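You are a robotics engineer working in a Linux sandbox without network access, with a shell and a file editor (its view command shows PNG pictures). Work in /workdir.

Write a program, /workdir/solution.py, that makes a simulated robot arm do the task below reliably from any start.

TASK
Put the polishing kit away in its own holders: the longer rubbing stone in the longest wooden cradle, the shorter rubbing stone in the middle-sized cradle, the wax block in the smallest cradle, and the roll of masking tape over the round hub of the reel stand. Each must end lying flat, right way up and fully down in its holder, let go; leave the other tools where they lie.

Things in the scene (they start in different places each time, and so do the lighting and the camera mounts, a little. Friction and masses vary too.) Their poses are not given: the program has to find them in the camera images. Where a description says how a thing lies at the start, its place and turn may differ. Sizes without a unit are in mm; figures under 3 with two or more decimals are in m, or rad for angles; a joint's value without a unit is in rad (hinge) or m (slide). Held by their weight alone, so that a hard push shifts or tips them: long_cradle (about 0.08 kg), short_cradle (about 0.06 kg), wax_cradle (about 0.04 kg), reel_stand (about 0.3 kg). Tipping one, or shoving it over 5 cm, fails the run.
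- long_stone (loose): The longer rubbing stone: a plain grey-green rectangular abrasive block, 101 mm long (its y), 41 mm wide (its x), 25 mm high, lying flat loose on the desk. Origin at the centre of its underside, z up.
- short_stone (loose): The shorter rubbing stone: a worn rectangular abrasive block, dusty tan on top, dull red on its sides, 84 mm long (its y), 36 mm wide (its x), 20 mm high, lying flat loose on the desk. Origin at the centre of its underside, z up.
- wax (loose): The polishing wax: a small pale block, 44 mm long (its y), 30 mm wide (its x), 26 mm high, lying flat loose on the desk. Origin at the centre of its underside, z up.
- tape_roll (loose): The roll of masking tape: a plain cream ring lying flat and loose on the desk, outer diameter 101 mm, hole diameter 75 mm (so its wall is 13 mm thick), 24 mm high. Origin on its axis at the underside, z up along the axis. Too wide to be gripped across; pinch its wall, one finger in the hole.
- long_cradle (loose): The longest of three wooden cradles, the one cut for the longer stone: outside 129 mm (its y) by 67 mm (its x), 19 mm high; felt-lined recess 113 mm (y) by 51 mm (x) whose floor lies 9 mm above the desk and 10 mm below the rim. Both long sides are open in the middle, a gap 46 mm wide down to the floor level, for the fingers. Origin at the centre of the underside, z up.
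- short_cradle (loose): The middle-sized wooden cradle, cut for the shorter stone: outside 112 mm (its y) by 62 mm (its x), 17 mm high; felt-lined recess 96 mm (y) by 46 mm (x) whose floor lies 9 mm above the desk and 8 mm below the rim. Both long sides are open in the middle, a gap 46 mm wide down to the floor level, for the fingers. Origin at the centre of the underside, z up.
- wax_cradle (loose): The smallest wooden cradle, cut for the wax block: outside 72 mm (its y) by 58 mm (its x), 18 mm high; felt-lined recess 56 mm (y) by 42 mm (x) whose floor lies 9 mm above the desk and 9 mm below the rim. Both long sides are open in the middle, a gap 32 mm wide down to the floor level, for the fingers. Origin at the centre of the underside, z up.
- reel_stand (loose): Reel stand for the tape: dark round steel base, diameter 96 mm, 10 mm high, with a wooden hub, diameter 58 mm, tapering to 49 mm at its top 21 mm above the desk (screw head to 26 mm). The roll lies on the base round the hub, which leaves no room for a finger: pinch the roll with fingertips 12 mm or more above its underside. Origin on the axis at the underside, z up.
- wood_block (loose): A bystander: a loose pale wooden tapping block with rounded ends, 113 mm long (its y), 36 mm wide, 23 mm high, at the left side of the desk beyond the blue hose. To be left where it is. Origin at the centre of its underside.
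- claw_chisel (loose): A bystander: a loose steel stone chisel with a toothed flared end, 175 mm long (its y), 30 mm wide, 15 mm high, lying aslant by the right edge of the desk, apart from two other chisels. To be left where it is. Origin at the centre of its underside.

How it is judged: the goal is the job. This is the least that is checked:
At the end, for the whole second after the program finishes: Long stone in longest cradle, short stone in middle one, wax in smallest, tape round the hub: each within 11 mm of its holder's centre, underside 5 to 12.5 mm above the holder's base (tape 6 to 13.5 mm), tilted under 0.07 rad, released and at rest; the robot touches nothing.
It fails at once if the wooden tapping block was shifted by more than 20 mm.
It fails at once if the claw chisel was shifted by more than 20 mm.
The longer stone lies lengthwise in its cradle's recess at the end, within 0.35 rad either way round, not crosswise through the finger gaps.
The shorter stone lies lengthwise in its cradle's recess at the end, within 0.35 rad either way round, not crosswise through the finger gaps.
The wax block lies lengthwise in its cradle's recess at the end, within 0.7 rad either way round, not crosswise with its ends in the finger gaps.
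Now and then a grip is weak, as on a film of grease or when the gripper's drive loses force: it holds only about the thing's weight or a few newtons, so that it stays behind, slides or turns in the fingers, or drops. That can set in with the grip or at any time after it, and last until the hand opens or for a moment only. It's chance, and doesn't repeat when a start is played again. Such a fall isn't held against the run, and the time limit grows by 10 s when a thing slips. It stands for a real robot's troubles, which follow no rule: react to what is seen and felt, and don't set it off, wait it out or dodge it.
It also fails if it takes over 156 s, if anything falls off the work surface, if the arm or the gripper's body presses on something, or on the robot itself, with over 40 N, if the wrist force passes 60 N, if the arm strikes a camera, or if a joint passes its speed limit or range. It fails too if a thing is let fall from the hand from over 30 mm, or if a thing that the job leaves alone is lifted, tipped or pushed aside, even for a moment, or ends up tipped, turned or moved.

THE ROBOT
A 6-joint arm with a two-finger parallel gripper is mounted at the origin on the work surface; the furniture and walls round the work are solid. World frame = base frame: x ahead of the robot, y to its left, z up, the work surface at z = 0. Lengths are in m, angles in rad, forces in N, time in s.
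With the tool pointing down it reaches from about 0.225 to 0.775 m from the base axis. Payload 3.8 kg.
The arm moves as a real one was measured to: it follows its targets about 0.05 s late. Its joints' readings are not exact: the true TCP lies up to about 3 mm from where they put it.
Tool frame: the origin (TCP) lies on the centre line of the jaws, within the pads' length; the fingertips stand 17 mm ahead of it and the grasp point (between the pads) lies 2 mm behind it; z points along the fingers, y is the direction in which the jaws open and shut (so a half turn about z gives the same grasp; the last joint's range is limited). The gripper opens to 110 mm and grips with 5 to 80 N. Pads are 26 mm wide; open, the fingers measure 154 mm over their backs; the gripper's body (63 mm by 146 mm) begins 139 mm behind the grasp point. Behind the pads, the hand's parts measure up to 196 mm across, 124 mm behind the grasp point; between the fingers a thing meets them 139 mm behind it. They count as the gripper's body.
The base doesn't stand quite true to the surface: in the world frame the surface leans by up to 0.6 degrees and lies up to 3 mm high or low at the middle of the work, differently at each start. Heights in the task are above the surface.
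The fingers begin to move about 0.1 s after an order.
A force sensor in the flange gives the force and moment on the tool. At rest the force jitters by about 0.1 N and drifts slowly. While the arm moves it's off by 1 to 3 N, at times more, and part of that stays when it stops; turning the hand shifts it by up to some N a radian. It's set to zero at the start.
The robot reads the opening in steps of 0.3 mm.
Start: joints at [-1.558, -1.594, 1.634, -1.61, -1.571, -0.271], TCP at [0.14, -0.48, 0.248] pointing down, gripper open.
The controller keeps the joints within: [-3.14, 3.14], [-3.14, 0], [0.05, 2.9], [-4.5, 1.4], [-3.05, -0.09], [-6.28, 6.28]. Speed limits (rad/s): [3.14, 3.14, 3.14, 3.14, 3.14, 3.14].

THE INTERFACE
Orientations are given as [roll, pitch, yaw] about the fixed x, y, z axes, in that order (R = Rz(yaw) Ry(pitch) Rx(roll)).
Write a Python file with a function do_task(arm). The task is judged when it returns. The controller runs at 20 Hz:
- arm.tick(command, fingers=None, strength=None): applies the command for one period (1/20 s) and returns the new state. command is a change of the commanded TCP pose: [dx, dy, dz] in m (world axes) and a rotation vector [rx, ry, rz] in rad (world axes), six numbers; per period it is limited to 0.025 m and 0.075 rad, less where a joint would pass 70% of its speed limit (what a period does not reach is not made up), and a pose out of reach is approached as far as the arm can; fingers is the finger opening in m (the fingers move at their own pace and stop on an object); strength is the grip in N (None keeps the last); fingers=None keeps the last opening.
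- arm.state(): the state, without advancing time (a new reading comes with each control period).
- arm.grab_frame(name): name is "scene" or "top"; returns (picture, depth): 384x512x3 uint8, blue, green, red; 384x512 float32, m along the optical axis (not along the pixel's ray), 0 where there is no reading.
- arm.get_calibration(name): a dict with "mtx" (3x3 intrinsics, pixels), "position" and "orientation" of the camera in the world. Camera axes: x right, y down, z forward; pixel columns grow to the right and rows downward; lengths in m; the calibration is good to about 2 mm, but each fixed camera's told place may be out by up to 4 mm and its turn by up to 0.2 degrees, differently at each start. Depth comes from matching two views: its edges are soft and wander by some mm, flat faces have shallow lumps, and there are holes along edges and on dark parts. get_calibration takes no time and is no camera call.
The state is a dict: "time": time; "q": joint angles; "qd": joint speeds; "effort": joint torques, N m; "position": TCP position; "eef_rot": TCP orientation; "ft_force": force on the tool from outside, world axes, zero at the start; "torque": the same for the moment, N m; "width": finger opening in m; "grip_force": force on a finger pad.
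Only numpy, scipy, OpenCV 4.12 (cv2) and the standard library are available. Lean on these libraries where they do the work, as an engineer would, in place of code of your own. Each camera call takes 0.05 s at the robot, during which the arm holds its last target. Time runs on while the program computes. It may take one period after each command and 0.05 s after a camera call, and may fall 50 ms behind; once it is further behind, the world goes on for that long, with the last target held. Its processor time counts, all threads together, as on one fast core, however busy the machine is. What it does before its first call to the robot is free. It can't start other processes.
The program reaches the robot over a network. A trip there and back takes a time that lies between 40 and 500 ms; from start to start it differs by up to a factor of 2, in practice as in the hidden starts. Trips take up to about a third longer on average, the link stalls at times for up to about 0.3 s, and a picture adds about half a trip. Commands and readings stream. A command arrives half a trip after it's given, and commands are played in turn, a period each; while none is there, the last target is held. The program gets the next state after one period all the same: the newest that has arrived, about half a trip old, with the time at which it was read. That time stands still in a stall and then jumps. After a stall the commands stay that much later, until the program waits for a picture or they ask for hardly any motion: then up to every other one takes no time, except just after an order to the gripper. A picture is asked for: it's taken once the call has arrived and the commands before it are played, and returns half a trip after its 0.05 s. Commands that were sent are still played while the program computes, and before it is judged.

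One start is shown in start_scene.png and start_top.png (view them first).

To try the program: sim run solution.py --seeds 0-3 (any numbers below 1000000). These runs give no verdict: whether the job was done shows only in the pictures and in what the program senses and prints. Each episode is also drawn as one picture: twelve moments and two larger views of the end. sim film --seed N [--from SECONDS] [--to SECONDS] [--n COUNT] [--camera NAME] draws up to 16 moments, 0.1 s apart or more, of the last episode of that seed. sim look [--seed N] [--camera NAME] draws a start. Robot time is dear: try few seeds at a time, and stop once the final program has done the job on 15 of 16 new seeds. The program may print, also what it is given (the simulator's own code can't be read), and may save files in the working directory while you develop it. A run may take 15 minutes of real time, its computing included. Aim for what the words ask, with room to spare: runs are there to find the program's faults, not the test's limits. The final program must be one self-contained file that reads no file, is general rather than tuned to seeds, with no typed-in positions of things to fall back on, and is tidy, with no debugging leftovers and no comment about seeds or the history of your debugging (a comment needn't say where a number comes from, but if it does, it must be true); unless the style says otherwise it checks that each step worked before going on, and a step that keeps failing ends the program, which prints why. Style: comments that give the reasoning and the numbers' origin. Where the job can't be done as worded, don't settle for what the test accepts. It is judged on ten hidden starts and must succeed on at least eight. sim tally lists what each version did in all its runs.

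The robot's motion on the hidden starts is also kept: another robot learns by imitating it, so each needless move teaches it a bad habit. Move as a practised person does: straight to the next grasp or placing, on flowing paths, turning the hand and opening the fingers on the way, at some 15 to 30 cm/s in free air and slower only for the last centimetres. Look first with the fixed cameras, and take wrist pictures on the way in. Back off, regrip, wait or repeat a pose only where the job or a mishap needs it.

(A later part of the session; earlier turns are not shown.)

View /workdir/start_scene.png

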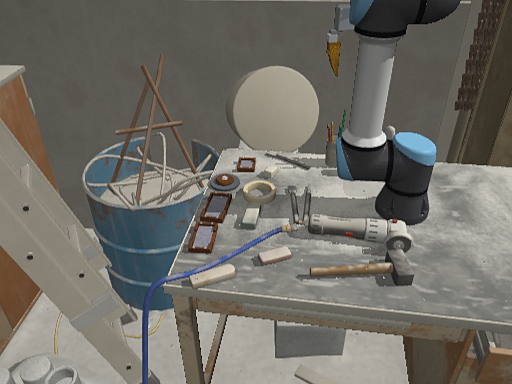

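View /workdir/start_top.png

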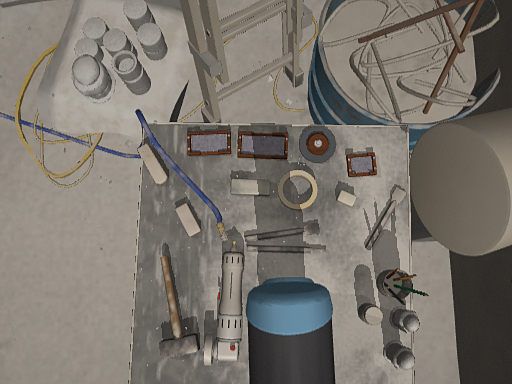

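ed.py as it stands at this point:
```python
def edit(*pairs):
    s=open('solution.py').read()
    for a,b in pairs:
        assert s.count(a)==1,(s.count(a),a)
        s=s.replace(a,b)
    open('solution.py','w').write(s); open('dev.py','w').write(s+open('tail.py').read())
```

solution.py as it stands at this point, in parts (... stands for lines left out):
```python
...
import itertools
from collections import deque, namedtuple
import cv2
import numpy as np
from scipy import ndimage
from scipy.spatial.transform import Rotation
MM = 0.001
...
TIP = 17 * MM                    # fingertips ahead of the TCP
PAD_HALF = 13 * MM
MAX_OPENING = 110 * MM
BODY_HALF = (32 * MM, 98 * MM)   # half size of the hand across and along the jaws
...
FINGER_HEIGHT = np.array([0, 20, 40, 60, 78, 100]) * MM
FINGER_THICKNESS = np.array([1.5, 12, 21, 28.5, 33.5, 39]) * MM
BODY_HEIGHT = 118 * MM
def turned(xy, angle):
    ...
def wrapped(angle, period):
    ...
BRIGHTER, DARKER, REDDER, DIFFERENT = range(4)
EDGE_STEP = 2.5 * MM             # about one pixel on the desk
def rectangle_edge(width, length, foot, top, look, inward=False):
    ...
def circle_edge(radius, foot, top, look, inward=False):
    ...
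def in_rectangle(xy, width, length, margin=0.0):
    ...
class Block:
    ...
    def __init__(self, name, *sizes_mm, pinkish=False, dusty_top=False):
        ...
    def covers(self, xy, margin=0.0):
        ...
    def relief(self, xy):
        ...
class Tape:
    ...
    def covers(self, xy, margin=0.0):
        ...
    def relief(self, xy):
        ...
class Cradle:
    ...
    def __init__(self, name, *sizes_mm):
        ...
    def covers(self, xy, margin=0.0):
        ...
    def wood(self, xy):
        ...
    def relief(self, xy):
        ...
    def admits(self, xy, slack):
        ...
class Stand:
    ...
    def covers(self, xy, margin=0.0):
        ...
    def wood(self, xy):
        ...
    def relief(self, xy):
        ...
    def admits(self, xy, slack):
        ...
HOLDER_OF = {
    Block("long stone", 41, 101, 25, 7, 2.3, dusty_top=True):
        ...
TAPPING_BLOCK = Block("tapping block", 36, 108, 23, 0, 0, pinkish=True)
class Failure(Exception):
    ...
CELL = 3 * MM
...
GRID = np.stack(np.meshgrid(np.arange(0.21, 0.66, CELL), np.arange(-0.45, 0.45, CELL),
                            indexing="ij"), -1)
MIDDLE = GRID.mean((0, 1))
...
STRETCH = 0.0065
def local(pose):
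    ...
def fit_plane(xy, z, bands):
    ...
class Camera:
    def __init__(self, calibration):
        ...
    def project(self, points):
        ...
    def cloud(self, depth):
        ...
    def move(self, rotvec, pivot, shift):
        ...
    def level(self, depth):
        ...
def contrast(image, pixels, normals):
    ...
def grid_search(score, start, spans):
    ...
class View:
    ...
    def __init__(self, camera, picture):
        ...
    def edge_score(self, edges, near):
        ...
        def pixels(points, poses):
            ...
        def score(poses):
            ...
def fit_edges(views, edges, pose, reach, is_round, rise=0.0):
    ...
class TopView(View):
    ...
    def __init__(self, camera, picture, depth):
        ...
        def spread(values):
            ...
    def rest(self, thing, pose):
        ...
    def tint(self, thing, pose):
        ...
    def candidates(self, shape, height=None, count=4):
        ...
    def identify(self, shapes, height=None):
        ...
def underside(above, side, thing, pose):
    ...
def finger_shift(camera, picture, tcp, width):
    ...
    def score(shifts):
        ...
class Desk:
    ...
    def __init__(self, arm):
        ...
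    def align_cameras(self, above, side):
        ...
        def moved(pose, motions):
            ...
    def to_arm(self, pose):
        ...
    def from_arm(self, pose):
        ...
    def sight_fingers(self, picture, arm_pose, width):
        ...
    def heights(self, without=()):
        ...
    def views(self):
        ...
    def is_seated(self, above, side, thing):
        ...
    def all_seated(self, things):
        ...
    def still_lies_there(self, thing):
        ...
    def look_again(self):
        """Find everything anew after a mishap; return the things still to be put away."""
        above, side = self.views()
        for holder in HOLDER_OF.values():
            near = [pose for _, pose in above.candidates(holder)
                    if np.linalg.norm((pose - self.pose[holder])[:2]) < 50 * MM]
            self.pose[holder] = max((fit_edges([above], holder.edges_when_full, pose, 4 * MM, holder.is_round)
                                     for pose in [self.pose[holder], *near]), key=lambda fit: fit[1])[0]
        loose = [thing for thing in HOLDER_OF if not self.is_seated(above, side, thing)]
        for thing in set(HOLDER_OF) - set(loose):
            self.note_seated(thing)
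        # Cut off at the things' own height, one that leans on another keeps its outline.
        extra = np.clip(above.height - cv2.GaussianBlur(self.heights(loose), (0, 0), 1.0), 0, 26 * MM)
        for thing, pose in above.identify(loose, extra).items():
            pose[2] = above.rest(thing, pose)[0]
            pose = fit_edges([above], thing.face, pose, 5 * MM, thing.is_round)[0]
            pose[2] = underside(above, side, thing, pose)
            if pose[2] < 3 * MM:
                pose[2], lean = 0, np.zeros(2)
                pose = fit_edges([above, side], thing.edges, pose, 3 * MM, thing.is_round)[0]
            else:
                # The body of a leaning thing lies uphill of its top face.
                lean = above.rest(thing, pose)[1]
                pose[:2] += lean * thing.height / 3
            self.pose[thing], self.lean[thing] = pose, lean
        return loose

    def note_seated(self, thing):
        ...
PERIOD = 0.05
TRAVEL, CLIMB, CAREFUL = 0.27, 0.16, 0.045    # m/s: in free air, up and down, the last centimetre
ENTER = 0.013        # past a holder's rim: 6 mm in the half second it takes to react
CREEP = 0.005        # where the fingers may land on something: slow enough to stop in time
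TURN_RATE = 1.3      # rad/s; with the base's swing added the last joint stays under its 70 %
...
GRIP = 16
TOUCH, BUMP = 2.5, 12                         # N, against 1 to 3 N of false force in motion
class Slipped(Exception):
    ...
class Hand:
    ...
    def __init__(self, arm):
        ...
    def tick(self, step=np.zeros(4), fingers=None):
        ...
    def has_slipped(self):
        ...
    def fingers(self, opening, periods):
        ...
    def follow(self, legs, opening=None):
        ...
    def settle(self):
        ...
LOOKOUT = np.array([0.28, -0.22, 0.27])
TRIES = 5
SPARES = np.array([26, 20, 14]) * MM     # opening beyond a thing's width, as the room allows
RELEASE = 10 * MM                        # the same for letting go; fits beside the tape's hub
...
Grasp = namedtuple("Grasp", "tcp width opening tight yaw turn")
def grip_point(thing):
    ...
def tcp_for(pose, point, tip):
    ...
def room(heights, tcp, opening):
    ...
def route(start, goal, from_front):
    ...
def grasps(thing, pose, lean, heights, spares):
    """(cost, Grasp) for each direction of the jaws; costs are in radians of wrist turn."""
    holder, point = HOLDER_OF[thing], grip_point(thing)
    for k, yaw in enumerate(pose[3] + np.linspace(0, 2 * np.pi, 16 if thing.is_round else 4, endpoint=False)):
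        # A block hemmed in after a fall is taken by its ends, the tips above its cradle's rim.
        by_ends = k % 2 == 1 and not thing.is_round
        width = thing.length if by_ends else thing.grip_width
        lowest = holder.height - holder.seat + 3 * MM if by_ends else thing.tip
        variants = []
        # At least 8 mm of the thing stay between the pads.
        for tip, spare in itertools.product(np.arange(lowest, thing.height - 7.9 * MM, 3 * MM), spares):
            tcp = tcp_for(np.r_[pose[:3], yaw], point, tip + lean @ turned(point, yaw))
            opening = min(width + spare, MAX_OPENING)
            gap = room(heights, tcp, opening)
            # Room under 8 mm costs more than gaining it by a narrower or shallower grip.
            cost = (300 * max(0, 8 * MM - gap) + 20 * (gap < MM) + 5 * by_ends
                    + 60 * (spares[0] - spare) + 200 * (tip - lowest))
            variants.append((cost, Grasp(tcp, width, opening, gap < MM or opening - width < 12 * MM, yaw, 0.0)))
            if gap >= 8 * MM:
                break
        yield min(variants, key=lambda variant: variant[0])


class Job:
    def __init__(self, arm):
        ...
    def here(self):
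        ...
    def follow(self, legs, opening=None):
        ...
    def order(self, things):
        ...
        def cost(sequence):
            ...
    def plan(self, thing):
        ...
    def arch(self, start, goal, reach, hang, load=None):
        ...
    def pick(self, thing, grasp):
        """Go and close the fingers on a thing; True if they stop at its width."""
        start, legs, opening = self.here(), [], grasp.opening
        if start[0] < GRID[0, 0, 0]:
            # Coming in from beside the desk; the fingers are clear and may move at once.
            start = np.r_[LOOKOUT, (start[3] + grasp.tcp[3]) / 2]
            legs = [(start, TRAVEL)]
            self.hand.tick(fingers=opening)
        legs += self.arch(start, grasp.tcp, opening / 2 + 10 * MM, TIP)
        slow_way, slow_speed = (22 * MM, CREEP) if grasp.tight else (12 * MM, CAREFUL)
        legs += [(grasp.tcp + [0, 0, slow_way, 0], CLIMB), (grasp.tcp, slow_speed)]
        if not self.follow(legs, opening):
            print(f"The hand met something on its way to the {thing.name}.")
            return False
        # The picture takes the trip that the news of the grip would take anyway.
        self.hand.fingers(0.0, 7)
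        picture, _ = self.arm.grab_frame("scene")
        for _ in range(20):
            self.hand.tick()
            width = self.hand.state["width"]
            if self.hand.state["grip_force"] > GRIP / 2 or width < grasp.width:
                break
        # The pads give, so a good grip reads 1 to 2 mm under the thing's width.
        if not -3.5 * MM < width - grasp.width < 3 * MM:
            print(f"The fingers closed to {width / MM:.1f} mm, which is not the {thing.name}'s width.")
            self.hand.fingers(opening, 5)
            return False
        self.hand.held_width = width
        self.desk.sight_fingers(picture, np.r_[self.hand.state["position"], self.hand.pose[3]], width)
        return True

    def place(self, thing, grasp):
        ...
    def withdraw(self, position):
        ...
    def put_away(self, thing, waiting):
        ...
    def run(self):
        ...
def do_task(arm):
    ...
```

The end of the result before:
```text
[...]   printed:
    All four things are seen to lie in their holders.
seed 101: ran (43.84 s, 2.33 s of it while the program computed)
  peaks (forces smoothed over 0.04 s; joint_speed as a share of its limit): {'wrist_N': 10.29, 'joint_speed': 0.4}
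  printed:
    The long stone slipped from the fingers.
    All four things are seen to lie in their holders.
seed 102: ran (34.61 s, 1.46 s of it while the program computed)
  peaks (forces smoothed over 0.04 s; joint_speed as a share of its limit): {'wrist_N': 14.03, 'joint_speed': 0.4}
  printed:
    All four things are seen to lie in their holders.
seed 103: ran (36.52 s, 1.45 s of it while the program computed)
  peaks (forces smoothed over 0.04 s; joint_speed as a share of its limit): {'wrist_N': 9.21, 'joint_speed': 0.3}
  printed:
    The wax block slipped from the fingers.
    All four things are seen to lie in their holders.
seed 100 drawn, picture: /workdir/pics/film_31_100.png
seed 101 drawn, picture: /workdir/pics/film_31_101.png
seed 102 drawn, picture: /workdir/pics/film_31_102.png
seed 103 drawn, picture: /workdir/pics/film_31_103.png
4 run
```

```bash
cd /workdir; sim run solution.py --seeds 104-109 | grep -v drawn; cat > ends.py <<'E'
import cv2,glob,sys,numpy as np
o=[]
for s in range(int(sys.argv[1]),int(sys.argv[2])+1):
    im=cv2.imread(sorted(glob.glob(f'pics/film_*_{s}.png'))[-1])
    r=cv2.resize(np.hstack([im[790:990,140:500],im[830:1030,800:980]]),None,fx=1.8,fy=1.8,interpolation=2); cv2.putText(r,str(s),(5,25),0,.8,(0,0,255),2); o.append(r)
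cv2.imwrite('a.png',np.vstack([np.hstack(o[i:i+2]) for i in range(0,len(o),2)]))
E
python3 ends.py 100 109
```

View /workdir/a.png

```text
seed 104: ran (42.8 s, 2.37 s of it while the program computed)
  peaks (forces smoothed over 0.04 s; joint_speed as a share of its limit): {'wrist_N': 11.55, 'joint_speed': 0.55}
  printed:
    The short stone slipped from the fingers.
    All four things are seen to lie in their holders.
seed 105: ran (34.69 s, 1.4 s of it while the program computed)
  peaks (forces smoothed over 0.04 s; joint_speed as a share of its limit): {'wrist_N': 6.55, 'joint_speed': 0.45}
  printed:
    The short stone slipped from the fingers.
    All four things are seen to lie in their holders.
seed 106: ran (35.88 s, 1.38 s of it while the program computed)
  peaks (forces smoothed over 0.04 s; joint_speed as a share of its limit): {'wrist_N': 17.55, 'joint_speed': 0.52}
  printed:
    All four things are seen to lie in their holders.
seed 107: ran (34.33 s, 1.38 s of it while the program computed)
  peaks (forces smoothed over 0.04 s; joint_speed as a share of its limit): {'wrist_N': 35.87, 'joint_speed': 0.37}
  printed:
    All four things are seen to lie in their holders.
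seed 108: ran (33.44 s, 1.4 s of it while the program computed)
  peaks (forces smoothed over 0.04 s; joint_speed as a share of its limit): {'wrist_N': 11.4, 'joint_speed': 0.5}
  printed:
    All four things are seen to lie in their holders.
seed 109: ran (52.11 s, 3.49 s of it while the program computed)
  peaks (forces smoothed over 0.04 s; joint_speed as a share of its limit): {'wrist_N': 11.99, 'joint_speed': 0.55}
  printed:
    The tape roll slipped from the fingers.
    The tape roll slipped from the fingers.
    All four things are seen to lie in their holders.
6 run
```

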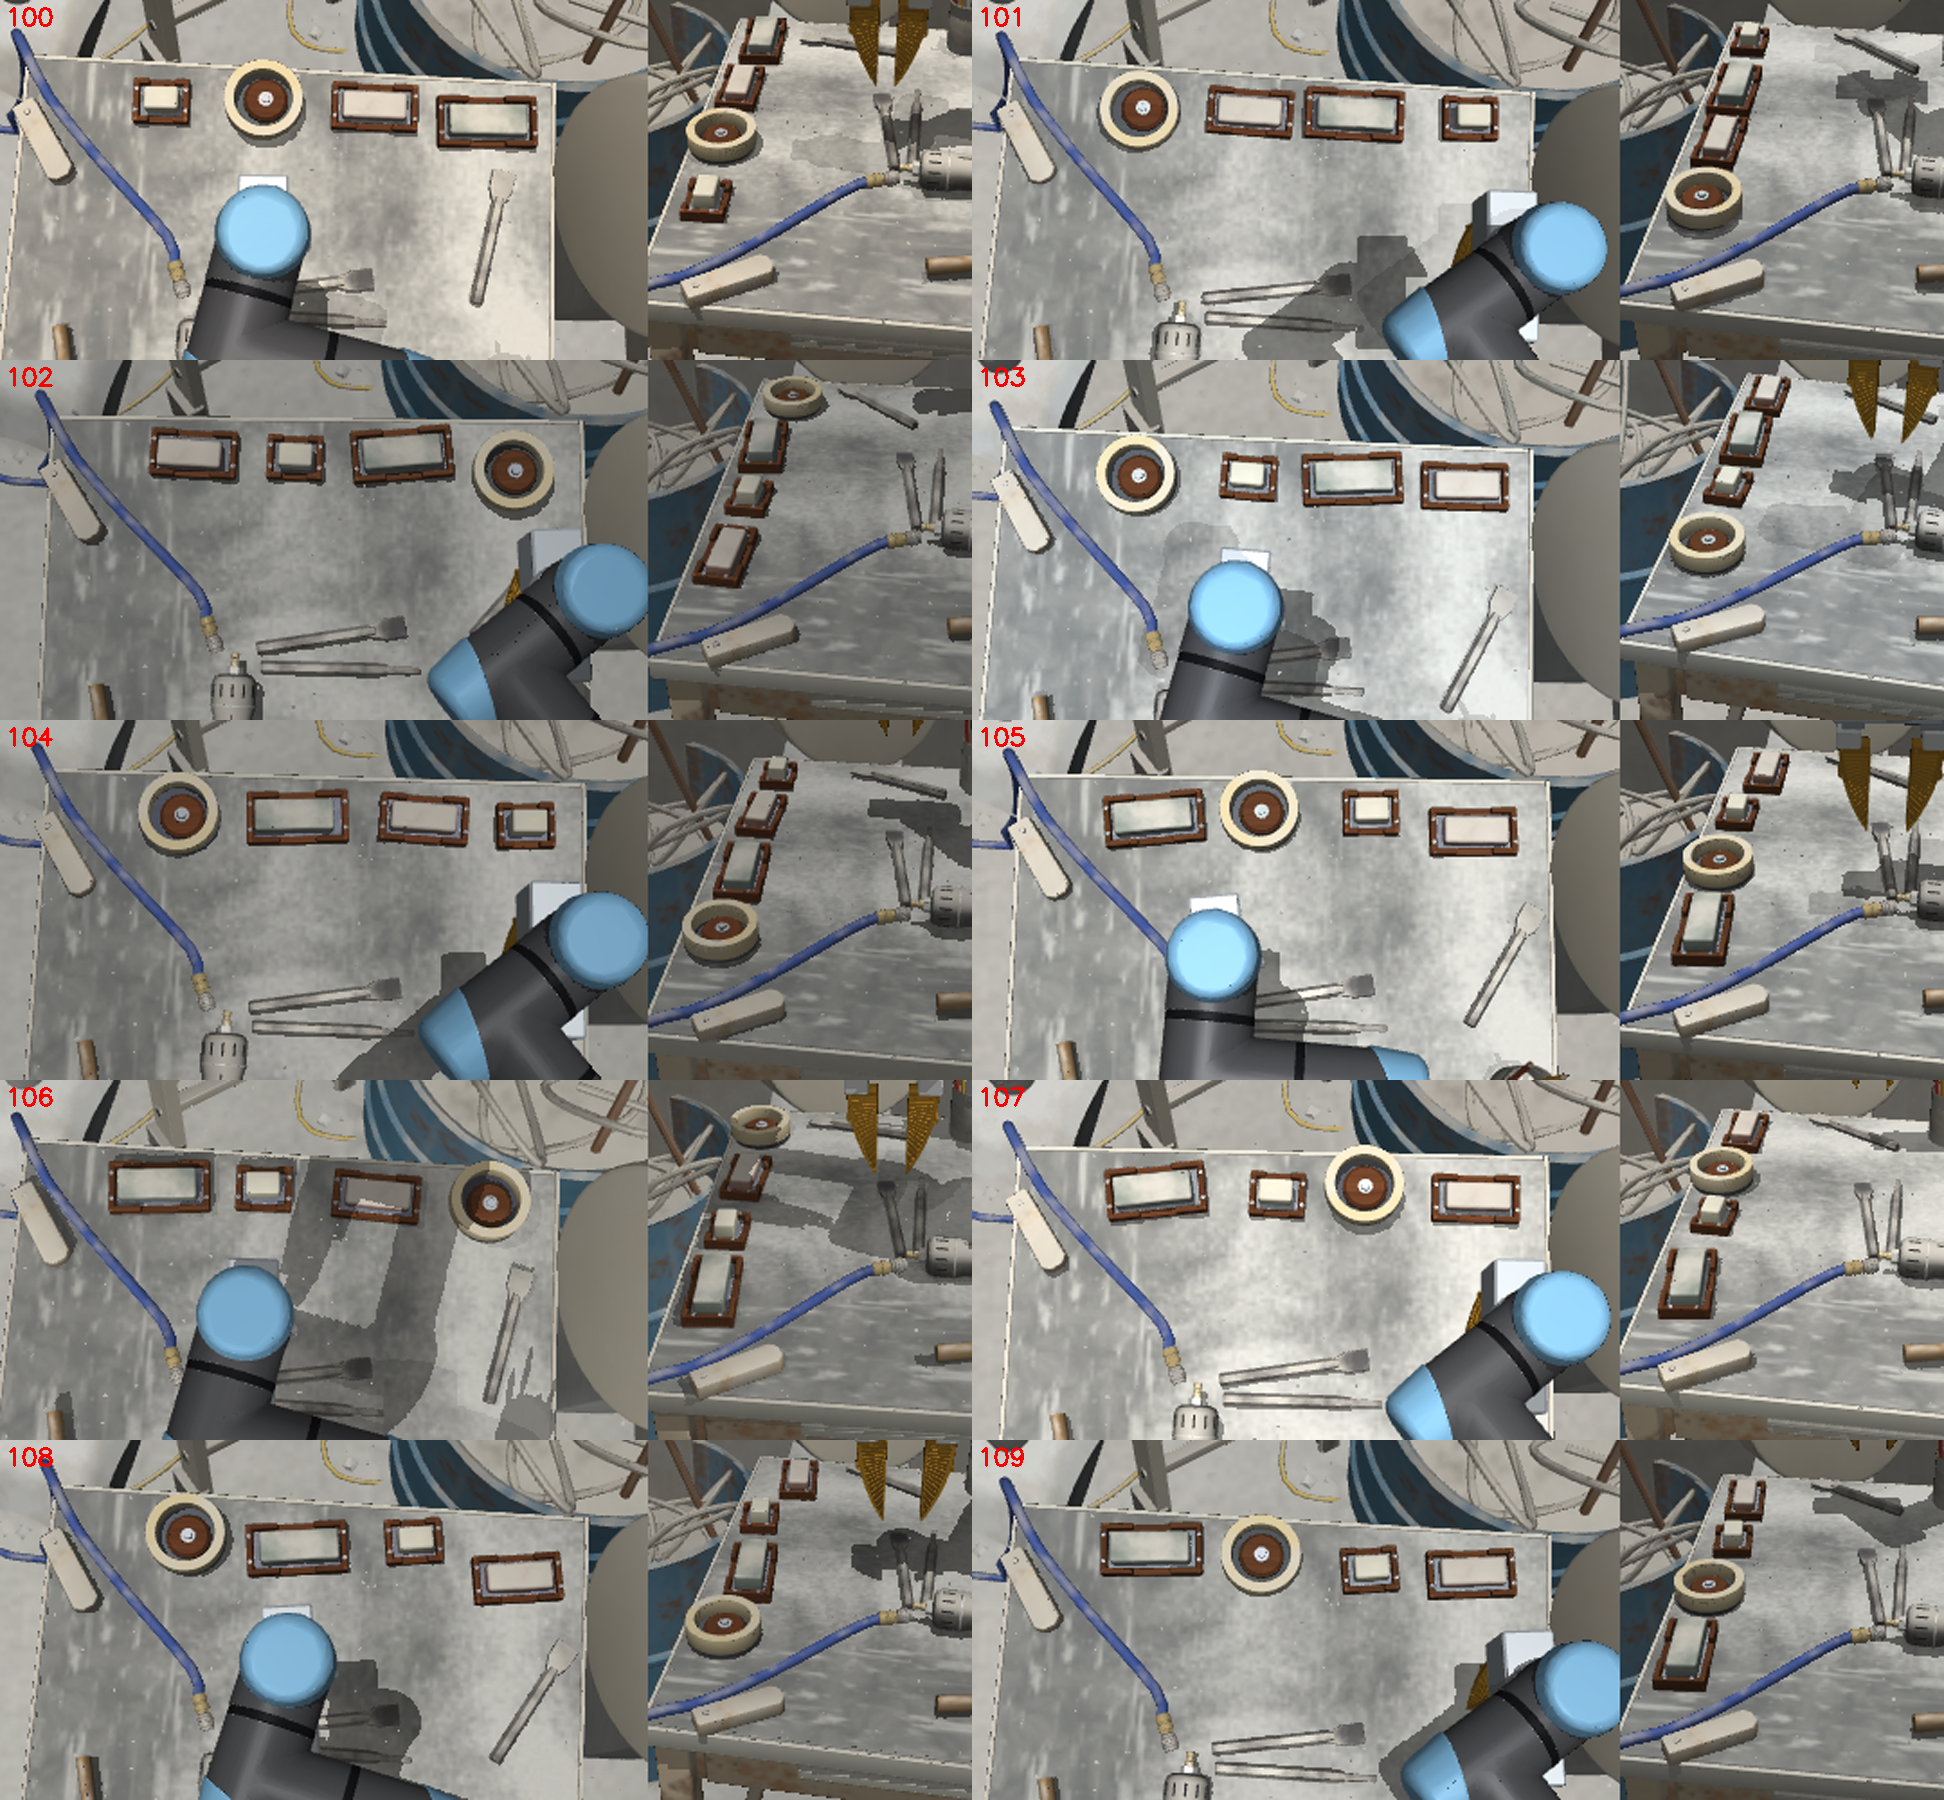

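```bash
cd /workdir; sim run solution.py --seeds 110-115 | grep -v drawn; python3 ends.py 110 115; cp $(ls pics/film_*_109.png | tail -1) b.png; sim tally
```

View /workdir/a.png

View /workdir/b.png

```text
seed 110: ran (33.32 s, 1.35 s of it while the program computed)
  peaks (forces smoothed over 0.04 s; joint_speed as a share of its limit): {'wrist_N': 8.8, 'joint_speed': 0.55}
  printed:
    All four things are seen to lie in their holders.
seed 111: ran (31.72 s, 1.44 s of it while the program computed)
  peaks (forces smoothed over 0.04 s; joint_speed as a share of its limit): {'wrist_N': 6.83, 'joint_speed': 0.38}
  printed:
    All four things are seen to lie in their holders.
seed 112: ran (76.98 s, 6.62 s of it while the program computed)
  peaks (forces smoothed over 0.04 s; joint_speed as a share of its limit): {'wrist_N': 14.9, 'joint_speed': 0.53}
  printed:
    The short stone slipped from the fingers.
    The fingers closed to 79.8 mm, which is not the short stone's width.
    The fingers closed to 79.8 mm, which is not the short stone's width.
    The tape roll slipped from the fingers.
    The fingers closed to 79.8 mm, which is not the short stone's width.
    The fingers closed to 79.8 mm, which is not the short stone's width.
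    Stopped: the short stone is still not in its holder after 5 tries.
seed 113: ran (34.6 s, 1.46 s of it while the program computed)
  peaks (forces smoothed over 0.04 s; joint_speed as a share of its limit): {'wrist_N': 18.91, 'joint_speed': 0.38}
  printed:
    All four things are seen to lie in their holders.
seed 114: ran (34.8 s, 1.24 s of it while the program computed)
  peaks (forces smoothed over 0.04 s; joint_speed as a share of its limit): {'wrist_N': 31.32, 'joint_speed': 0.54}
  printed:
    All four things are seen to lie in their holders.
seed 115: ran (46.41 s, 2.27 s of it while the program computed)
  peaks (forces smoothed over 0.04 s; joint_speed as a share of its limit): {'wrist_N': 16.07, 'joint_speed': 0.32}
  printed:
    All four things are seen to lie in their holders.
6 run
version 1, cap.py: 8 runs, on seeds 0-7; peak wrist force 0 N, highest fall 0 mm, largest shift of a thing to be left alone 0 mm
version 2, probe.py: 1 runs, on seeds 0; peak wrist force 34 N, highest fall 0 mm, largest shift of a thing to be left alone 0 mm
version 3, dev.py: 2 runs, on seeds 0-1; peak wrist force 35 N, highest fall 0 mm, largest shift of a thing to be left alone 0 mm
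version 4, dev.py: 4 runs, on seeds 0-3; peak wrist force 16 N, highest fall 0 mm, largest shift of a thing to be left alone 0 mm
version 5, dev.py: 4 runs, on seeds 2-5; peak wrist force 36 N, highest fall 0 mm, largest shift of a thing to be left alone 0 mm
version 6, dev2.py: 4 runs, on seeds 6-9; peak wrist force 61 N, highest fall 22 mm, largest shift of a thing to be left alone 0 mm
version 7, dev2.py: 4 runs, on seeds 6-9; peak wrist force 29 N, highest fall 26 mm, largest shift of a thing to be left alone 0 mm
version 8, solution.py as it stands: 16 runs, on seeds 100-115; peak wrist force 36 N, highest fall 1 mm, largest shift of a thing to be left alone 0 mm
```

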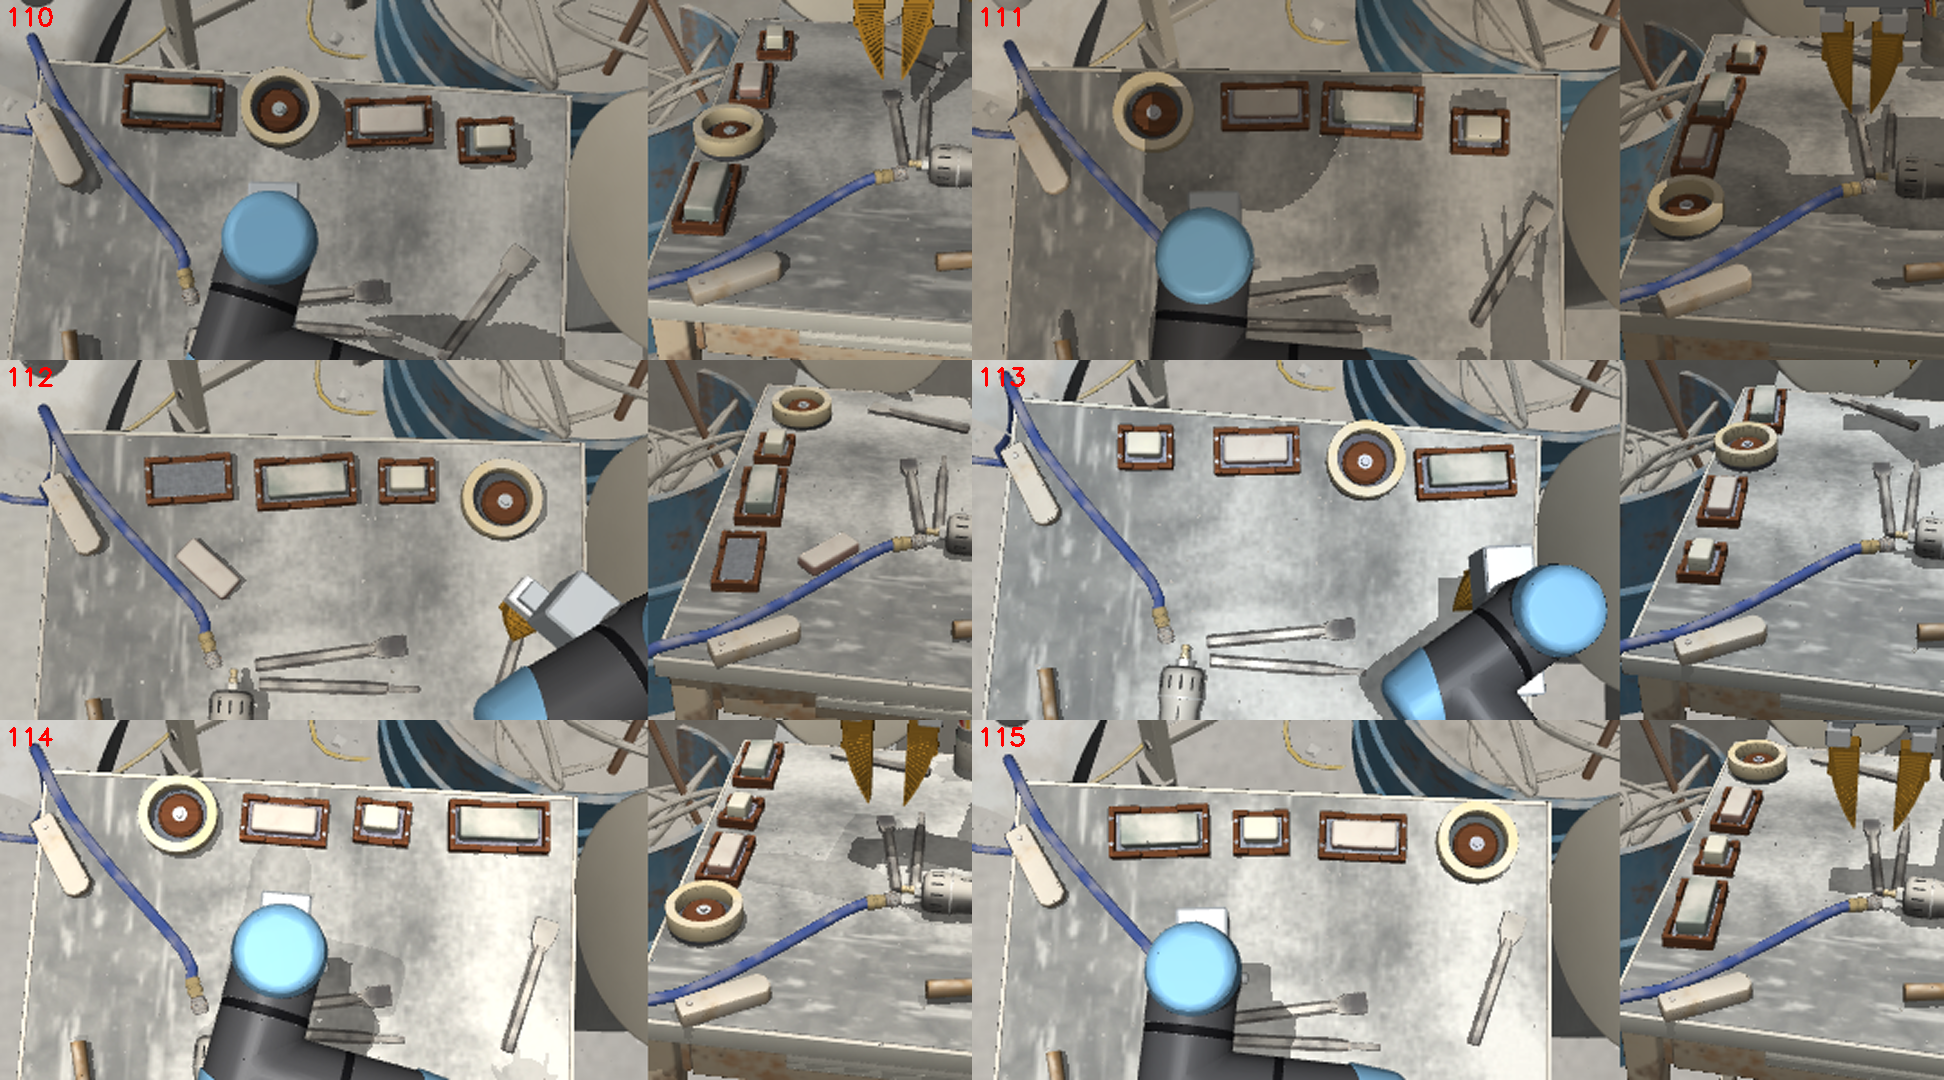

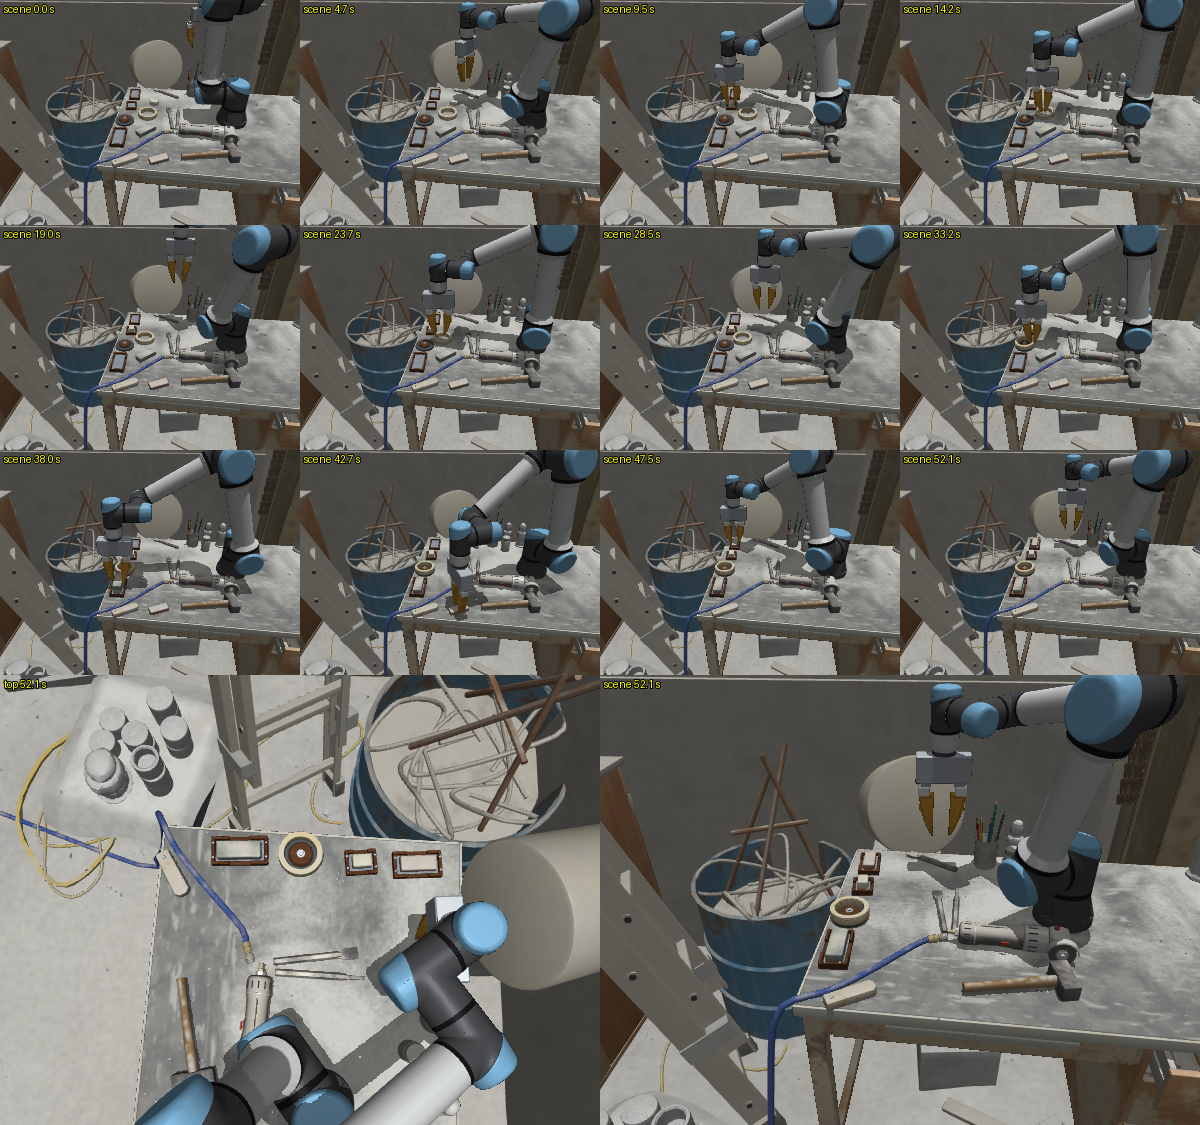

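```bash
cd /workdir; f=$(sim film --seed 115 --from 31 --to 46 --n 16 --camera top | grep -o '/workdir.*png'); cp $f a.png
```

View /workdir/a.png

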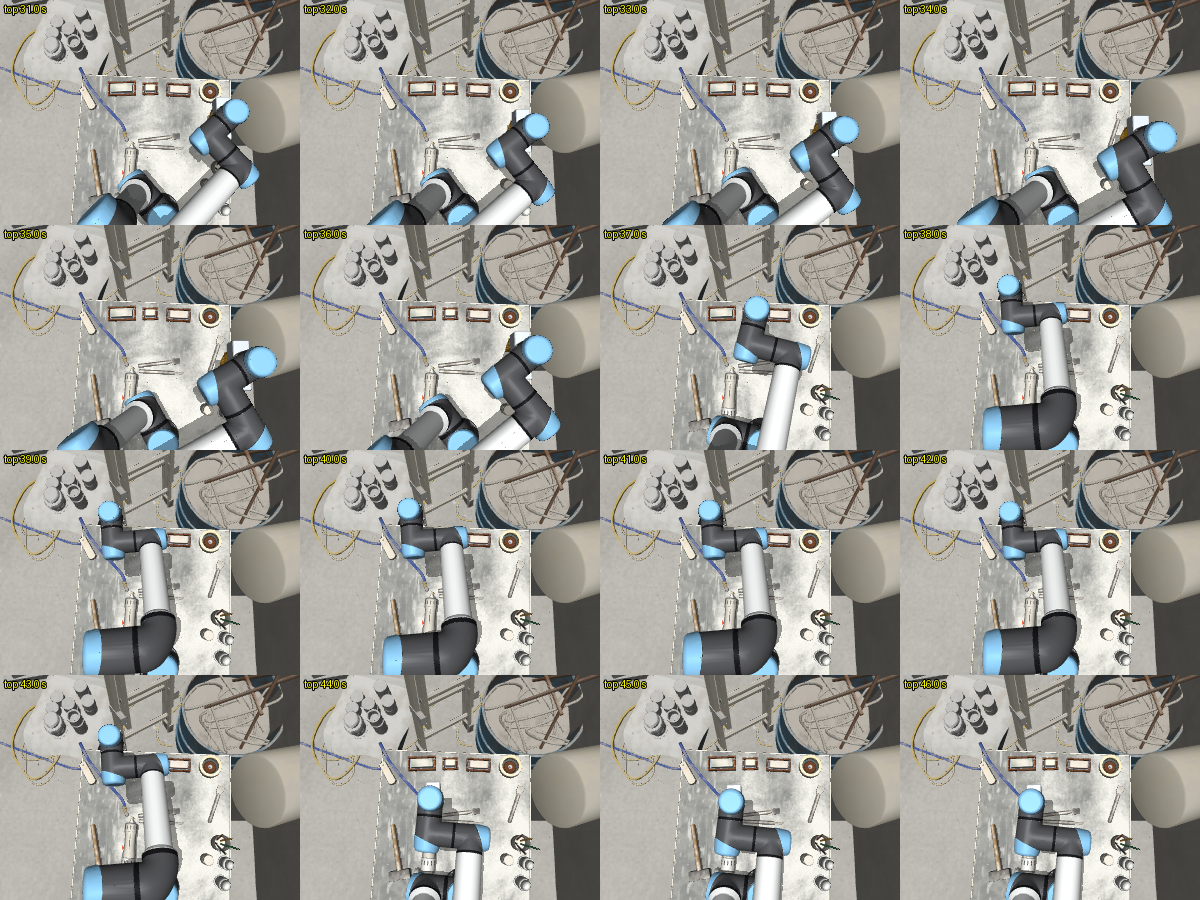

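```bash
cd /workdir; cp solution.py data/v8.py; python3 - <<'E'
from ed import edit
edit(("holder.height - holder.seat + 3 * MM if by_ends","holder.height - holder.seat + 1 * MM if by_ends"),
('''under the thing's width.
        if not -3.5 * MM < width''','''under the thing's width; the worn
        # stone's ends have read 4 mm under.
        if not -max(3.5 * MM, 0.08 * grasp.width) < width'''),
('''        for thing in set(HOLDER_OF) - set(loose):''','''        print("Seen not to be in their holders:", ", ".join(thing.name for thing in loose) or "none")
        for thing in set(HOLDER_OF) - set(loose):'''))
E
cat dev.py - > dev3.py <<'E'
_g=grasps
def grasps(t,*a): return [(c,g) for c,g in _g(t,*a) if t.is_round or g.width==t.length]
E
sim run dev.py --seeds 115; sim run dev3.py --seeds 112
```

```text
seed 115: ran (54.33 s, 3.71 s of it while the program computed)
  peaks (forces smoothed over 0.04 s; joint_speed as a share of its limit): {'wrist_N': 16.05, 'joint_speed': 0.32}
  printed:
     > long stone [363.1 308.2   0.   48.9] lean [0. 0.] spare 26 tip 10 turn -47   t7.6 grip w 39.2 F 16.0 px [ 0.3 -0.1] q 0.74 off [ 0.7  0.3 -0. ]
     > wax block [446.4 137.9   0.  159.7] lean [0. 0.] spare 26 tip 12 turn 20   t13.9 grip w 28.8 F 16.0 px [-0.1  0.1] q 0.78 off [0.5 0.1 0. ]
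     > short stone [453.  -12.6   0.    9.3] lean [0. 0.] spare 26 tip 6 turn -12   t19.9 grip w 34.4 F 16.0 px [-0.3  0.2] q 0.87 off [ 0.  -0.   0.2]
     > tape roll [ 398.5 -157.8    0.     0. ] lean [0. 0.] spare 26 tip 13 turn 0   t25.8 grip w 13.0 F 16.6 px [-0.2  0.1] q 0.81 off [-0.3 -0.   0.4]
    The tape roll slipped from the fingers.
      still True [ 0.  -0.3  0.   0. ] 0.59
     > tape roll [ 391.9 -157.8    0.     0. ] lean [0. 0.] spare 26 tip 13 turn 0   t29.6 grip w 13.0 F 16.0 px [-0.1 -0.3] q 0.83 off [-0.5  0.   0.1]
      short stone True err [ 0.5 -1.6  0. ] holder moved [-0.5  0.1] q 0.85 dz -2.2
      long stone  False err [0.7 3.  0. ] holder moved [-0.2 -0.9] q 0.86 dz 1.8
      long stone  False err [0.7 3.  0. ] holder moved [0. 0.] q 0.85 dz 2.1
      short stone True err [ 0.5 -1.6  0. ] holder moved [0. 0.] q 0.85 dz -2.4
      wax block   True err [ 1.4  0.7 -0.7] holder moved [0.1 0. ] q 0.86 dz -0.4
      tape roll   True err [ 1.6 -0.3  0. ] holder moved [0. 0.] q 0.72 dz -1.8
    Seen not to be in their holders: long stone
     > long stone [546.  183.   11.    1.8] lean [-6.8  0.2] spare 26 tip 18 turn -0   t43.1 grip w 38.9 F 16.0 px [0.1 0. ] q 0.72 off [-0.4  0.2  0.2]
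      short stone True err [ 0.7 -1.6 -0.2] holder moved [-0.1  0. ] q 0.85 dz -1.9
      long stone  True err [-0.5 -1.2 -0.2] holder moved [0.3 0.3] q 0.79 dz 0.6
      wax block   False err [ 1.4  0.7 -0.7] holder moved [0.1 0. ] q 0.86 dz -0.3
      long stone  True err [-0.5 -1.2 -0.2] holder moved [0. 0.] q 0.79 dz 0.9
      short stone True err [ 0.5 -1.6  0. ] holder moved [0. 0.] q 0.85 dz -2.3
      wax block   True err [ 1.4  0.7 -0.7] holder moved [0. 0.] q 0.86 dz -0.3
      tape roll   True err [ 1.6 -0.3  0. ] holder moved [0. 0.] q 0.72 dz -2.0
    Seen not to be in their holders: none
    All four things are seen to lie in their holders.
    data/r_702192.pkl
seed 115 drawn, picture: /workdir/pics/film_44_115.png
1 run
seed 112: ran (73.87 s, 7.39 s of it while the program computed)
  peaks (forces smoothed over 0.04 s; joint_speed as a share of its limit): {'wrist_N': 25.58, 'joint_speed': 0.49}
  printed:
     > long stone [447.8 -29.2   0.   16.1] lean [0. 0.] spare 9 tip 11 turn -13 TIGHT ENDSThe hand met something on its way to the long stone.
      long stone  False err [ 0.9  4.2 -0.2] holder moved [0. 0.] q 0.34 dz -24.7
      short stone False err [ 2.   3.6 -0.2] holder moved [0. 0.] q 0.34 dz -20.9
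      wax block   False err [ 0.7  6.5 -1.2] holder moved [-0.1  0. ] q 0.28 dz -25.6
      tape roll   False err [5. 6. 0.] holder moved [0. 0.] q 0.09 dz -22.3
    Seen not to be in their holders: long stone, short stone, wax block, tape roll
     > long stone [445.9 -22.9   0.   16.6] lean [0. 0.] spare 9 tip 11 turn -13 TIGHT ENDSThe hand met something on its way to the long stone.
      long stone  False err [0.9 4.  0.2] holder moved [0.  0.1] q 0.34 dz -24.4
      short stone False err [ 2.   4.  -0.2] holder moved [0. 0.] q 0.34 dz -18.9
      wax block   False err [ 0.7  6.3 -1.1] holder moved [0. 0.] q 0.29 dz -24.6
      tape roll   False err [5. 6. 0.] holder moved [0. 0.] q 0.09 dz -22.9
    Seen not to be in their holders: long stone, short stone, wax block, tape roll
     > wax block [ 422.7 -152.9    0.    35.6] lean [0. 0.] spare 26 tip 10 turn -36  ENDS t24.0 grip w 42.0 F 16.0 px [-0.6 -0.3] q 0.79 off [-2.   0.4  2.8]
    The wax block was not felt to land on its seat (+7.7 mm).
      wax block   True err [-4.5  3.5 -2.5] holder moved [0.  2.2] q 0.72 dz 0.0
     > long stone [444.  -17.2   0.   17.1] lean [0. 0.] spare 9 tip 11 turn -14 TIGHT ENDSThe hand met something on its way to the long stone.
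      long stone  False err [ 1.4 -5.   0. ] holder moved [0. 0.] q 0.35 dz -24.1
      short stone False err [ 2.   3.8 -0.2] holder moved [0. 0.] q 0.34 dz -20.7
      wax block   True err [-4.5  3.5 -2.3] holder moved [0. 0.] q 0.71 dz 0.1
      tape roll   False err [5. 6. 0.] holder moved [0. 0.] q 0.09 dz -23.3
    Seen not to be in their holders: long stone, short stone, tape roll
     > short stone [431.8 143.7   0.  135.4] lean [0. 0.] spare 26 tip 9 turn 47  ENDS t41.1 grip w 81.8 F 16.0 px [ 0.2 -0.4] q 0.84 off [-1.7  1.2  2.5]
    The short stone was not felt to land on its seat (+5.4 mm).
      short stone True err [ 4.5  7.7 -1. ] holder moved [2.1 1.2] q 0.81 dz 0.4
      wax block   True err [-4.5  3.5 -2.3] holder moved [0. 0.] q 0.72 dz 0.2
     > long stone [444.1 -17.4   0.   17.3] lean [0. 0.] spare 9 tip 11 turn -14 TIGHT ENDSThe hand met something on its way to the long stone.
      long stone  False err [ 1.4 -5.   0. ] holder moved [0. 0.] q 0.34 dz -23.2
      short stone True err [ 4.5  7.7 -1. ] holder moved [0. 0.] q 0.80 dz 0.1
      wax block   True err [-4.5  3.5 -1.4] holder moved [ 0.  -0.1] q 0.71 dz -0.0
      tape roll   False err [4.7 6.3 0. ] holder moved [0. 0.] q 0.09 dz -21.3
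    Seen not to be in their holders: long stone, tape roll
     > tape roll [363.5 296.9   0.    0. ] lean [0. 0.] spare 26 tip 13 turn 0   t59.2 grip w 13.5 F 16.0 px [0.4 0.6] q 0.62 off [-1.  -0.   2.4]
     > long stone [444.1 -17.4   0.   17.6] lean [0. 0.] spare 9 tip 11 turn -14 TIGHT ENDSThe hand met something on its way to the long stone.
      long stone  False err [ 1.4 -5.2  0.4] holder moved [0. 0.] q 0.34 dz -23.9
      short stone True err [ 4.7  7.5 -1. ] holder moved [0. 0.] q 0.80 dz 0.7
      wax block   True err [-4.5  3.5 -1.4] holder moved [0. 0.] q 0.71 dz 0.2
      tape roll   True err [0.  6.1 0. ] holder moved [0. 0.] q 0.69 dz -1.1
    Seen not to be in their holders: long stone
    Stopped: the long stone is still not in its holder after 5 tries.
    data/r_013689.pkl
seed 112 drawn, picture: /workdir/pics/film_45_112.png
1 run
```

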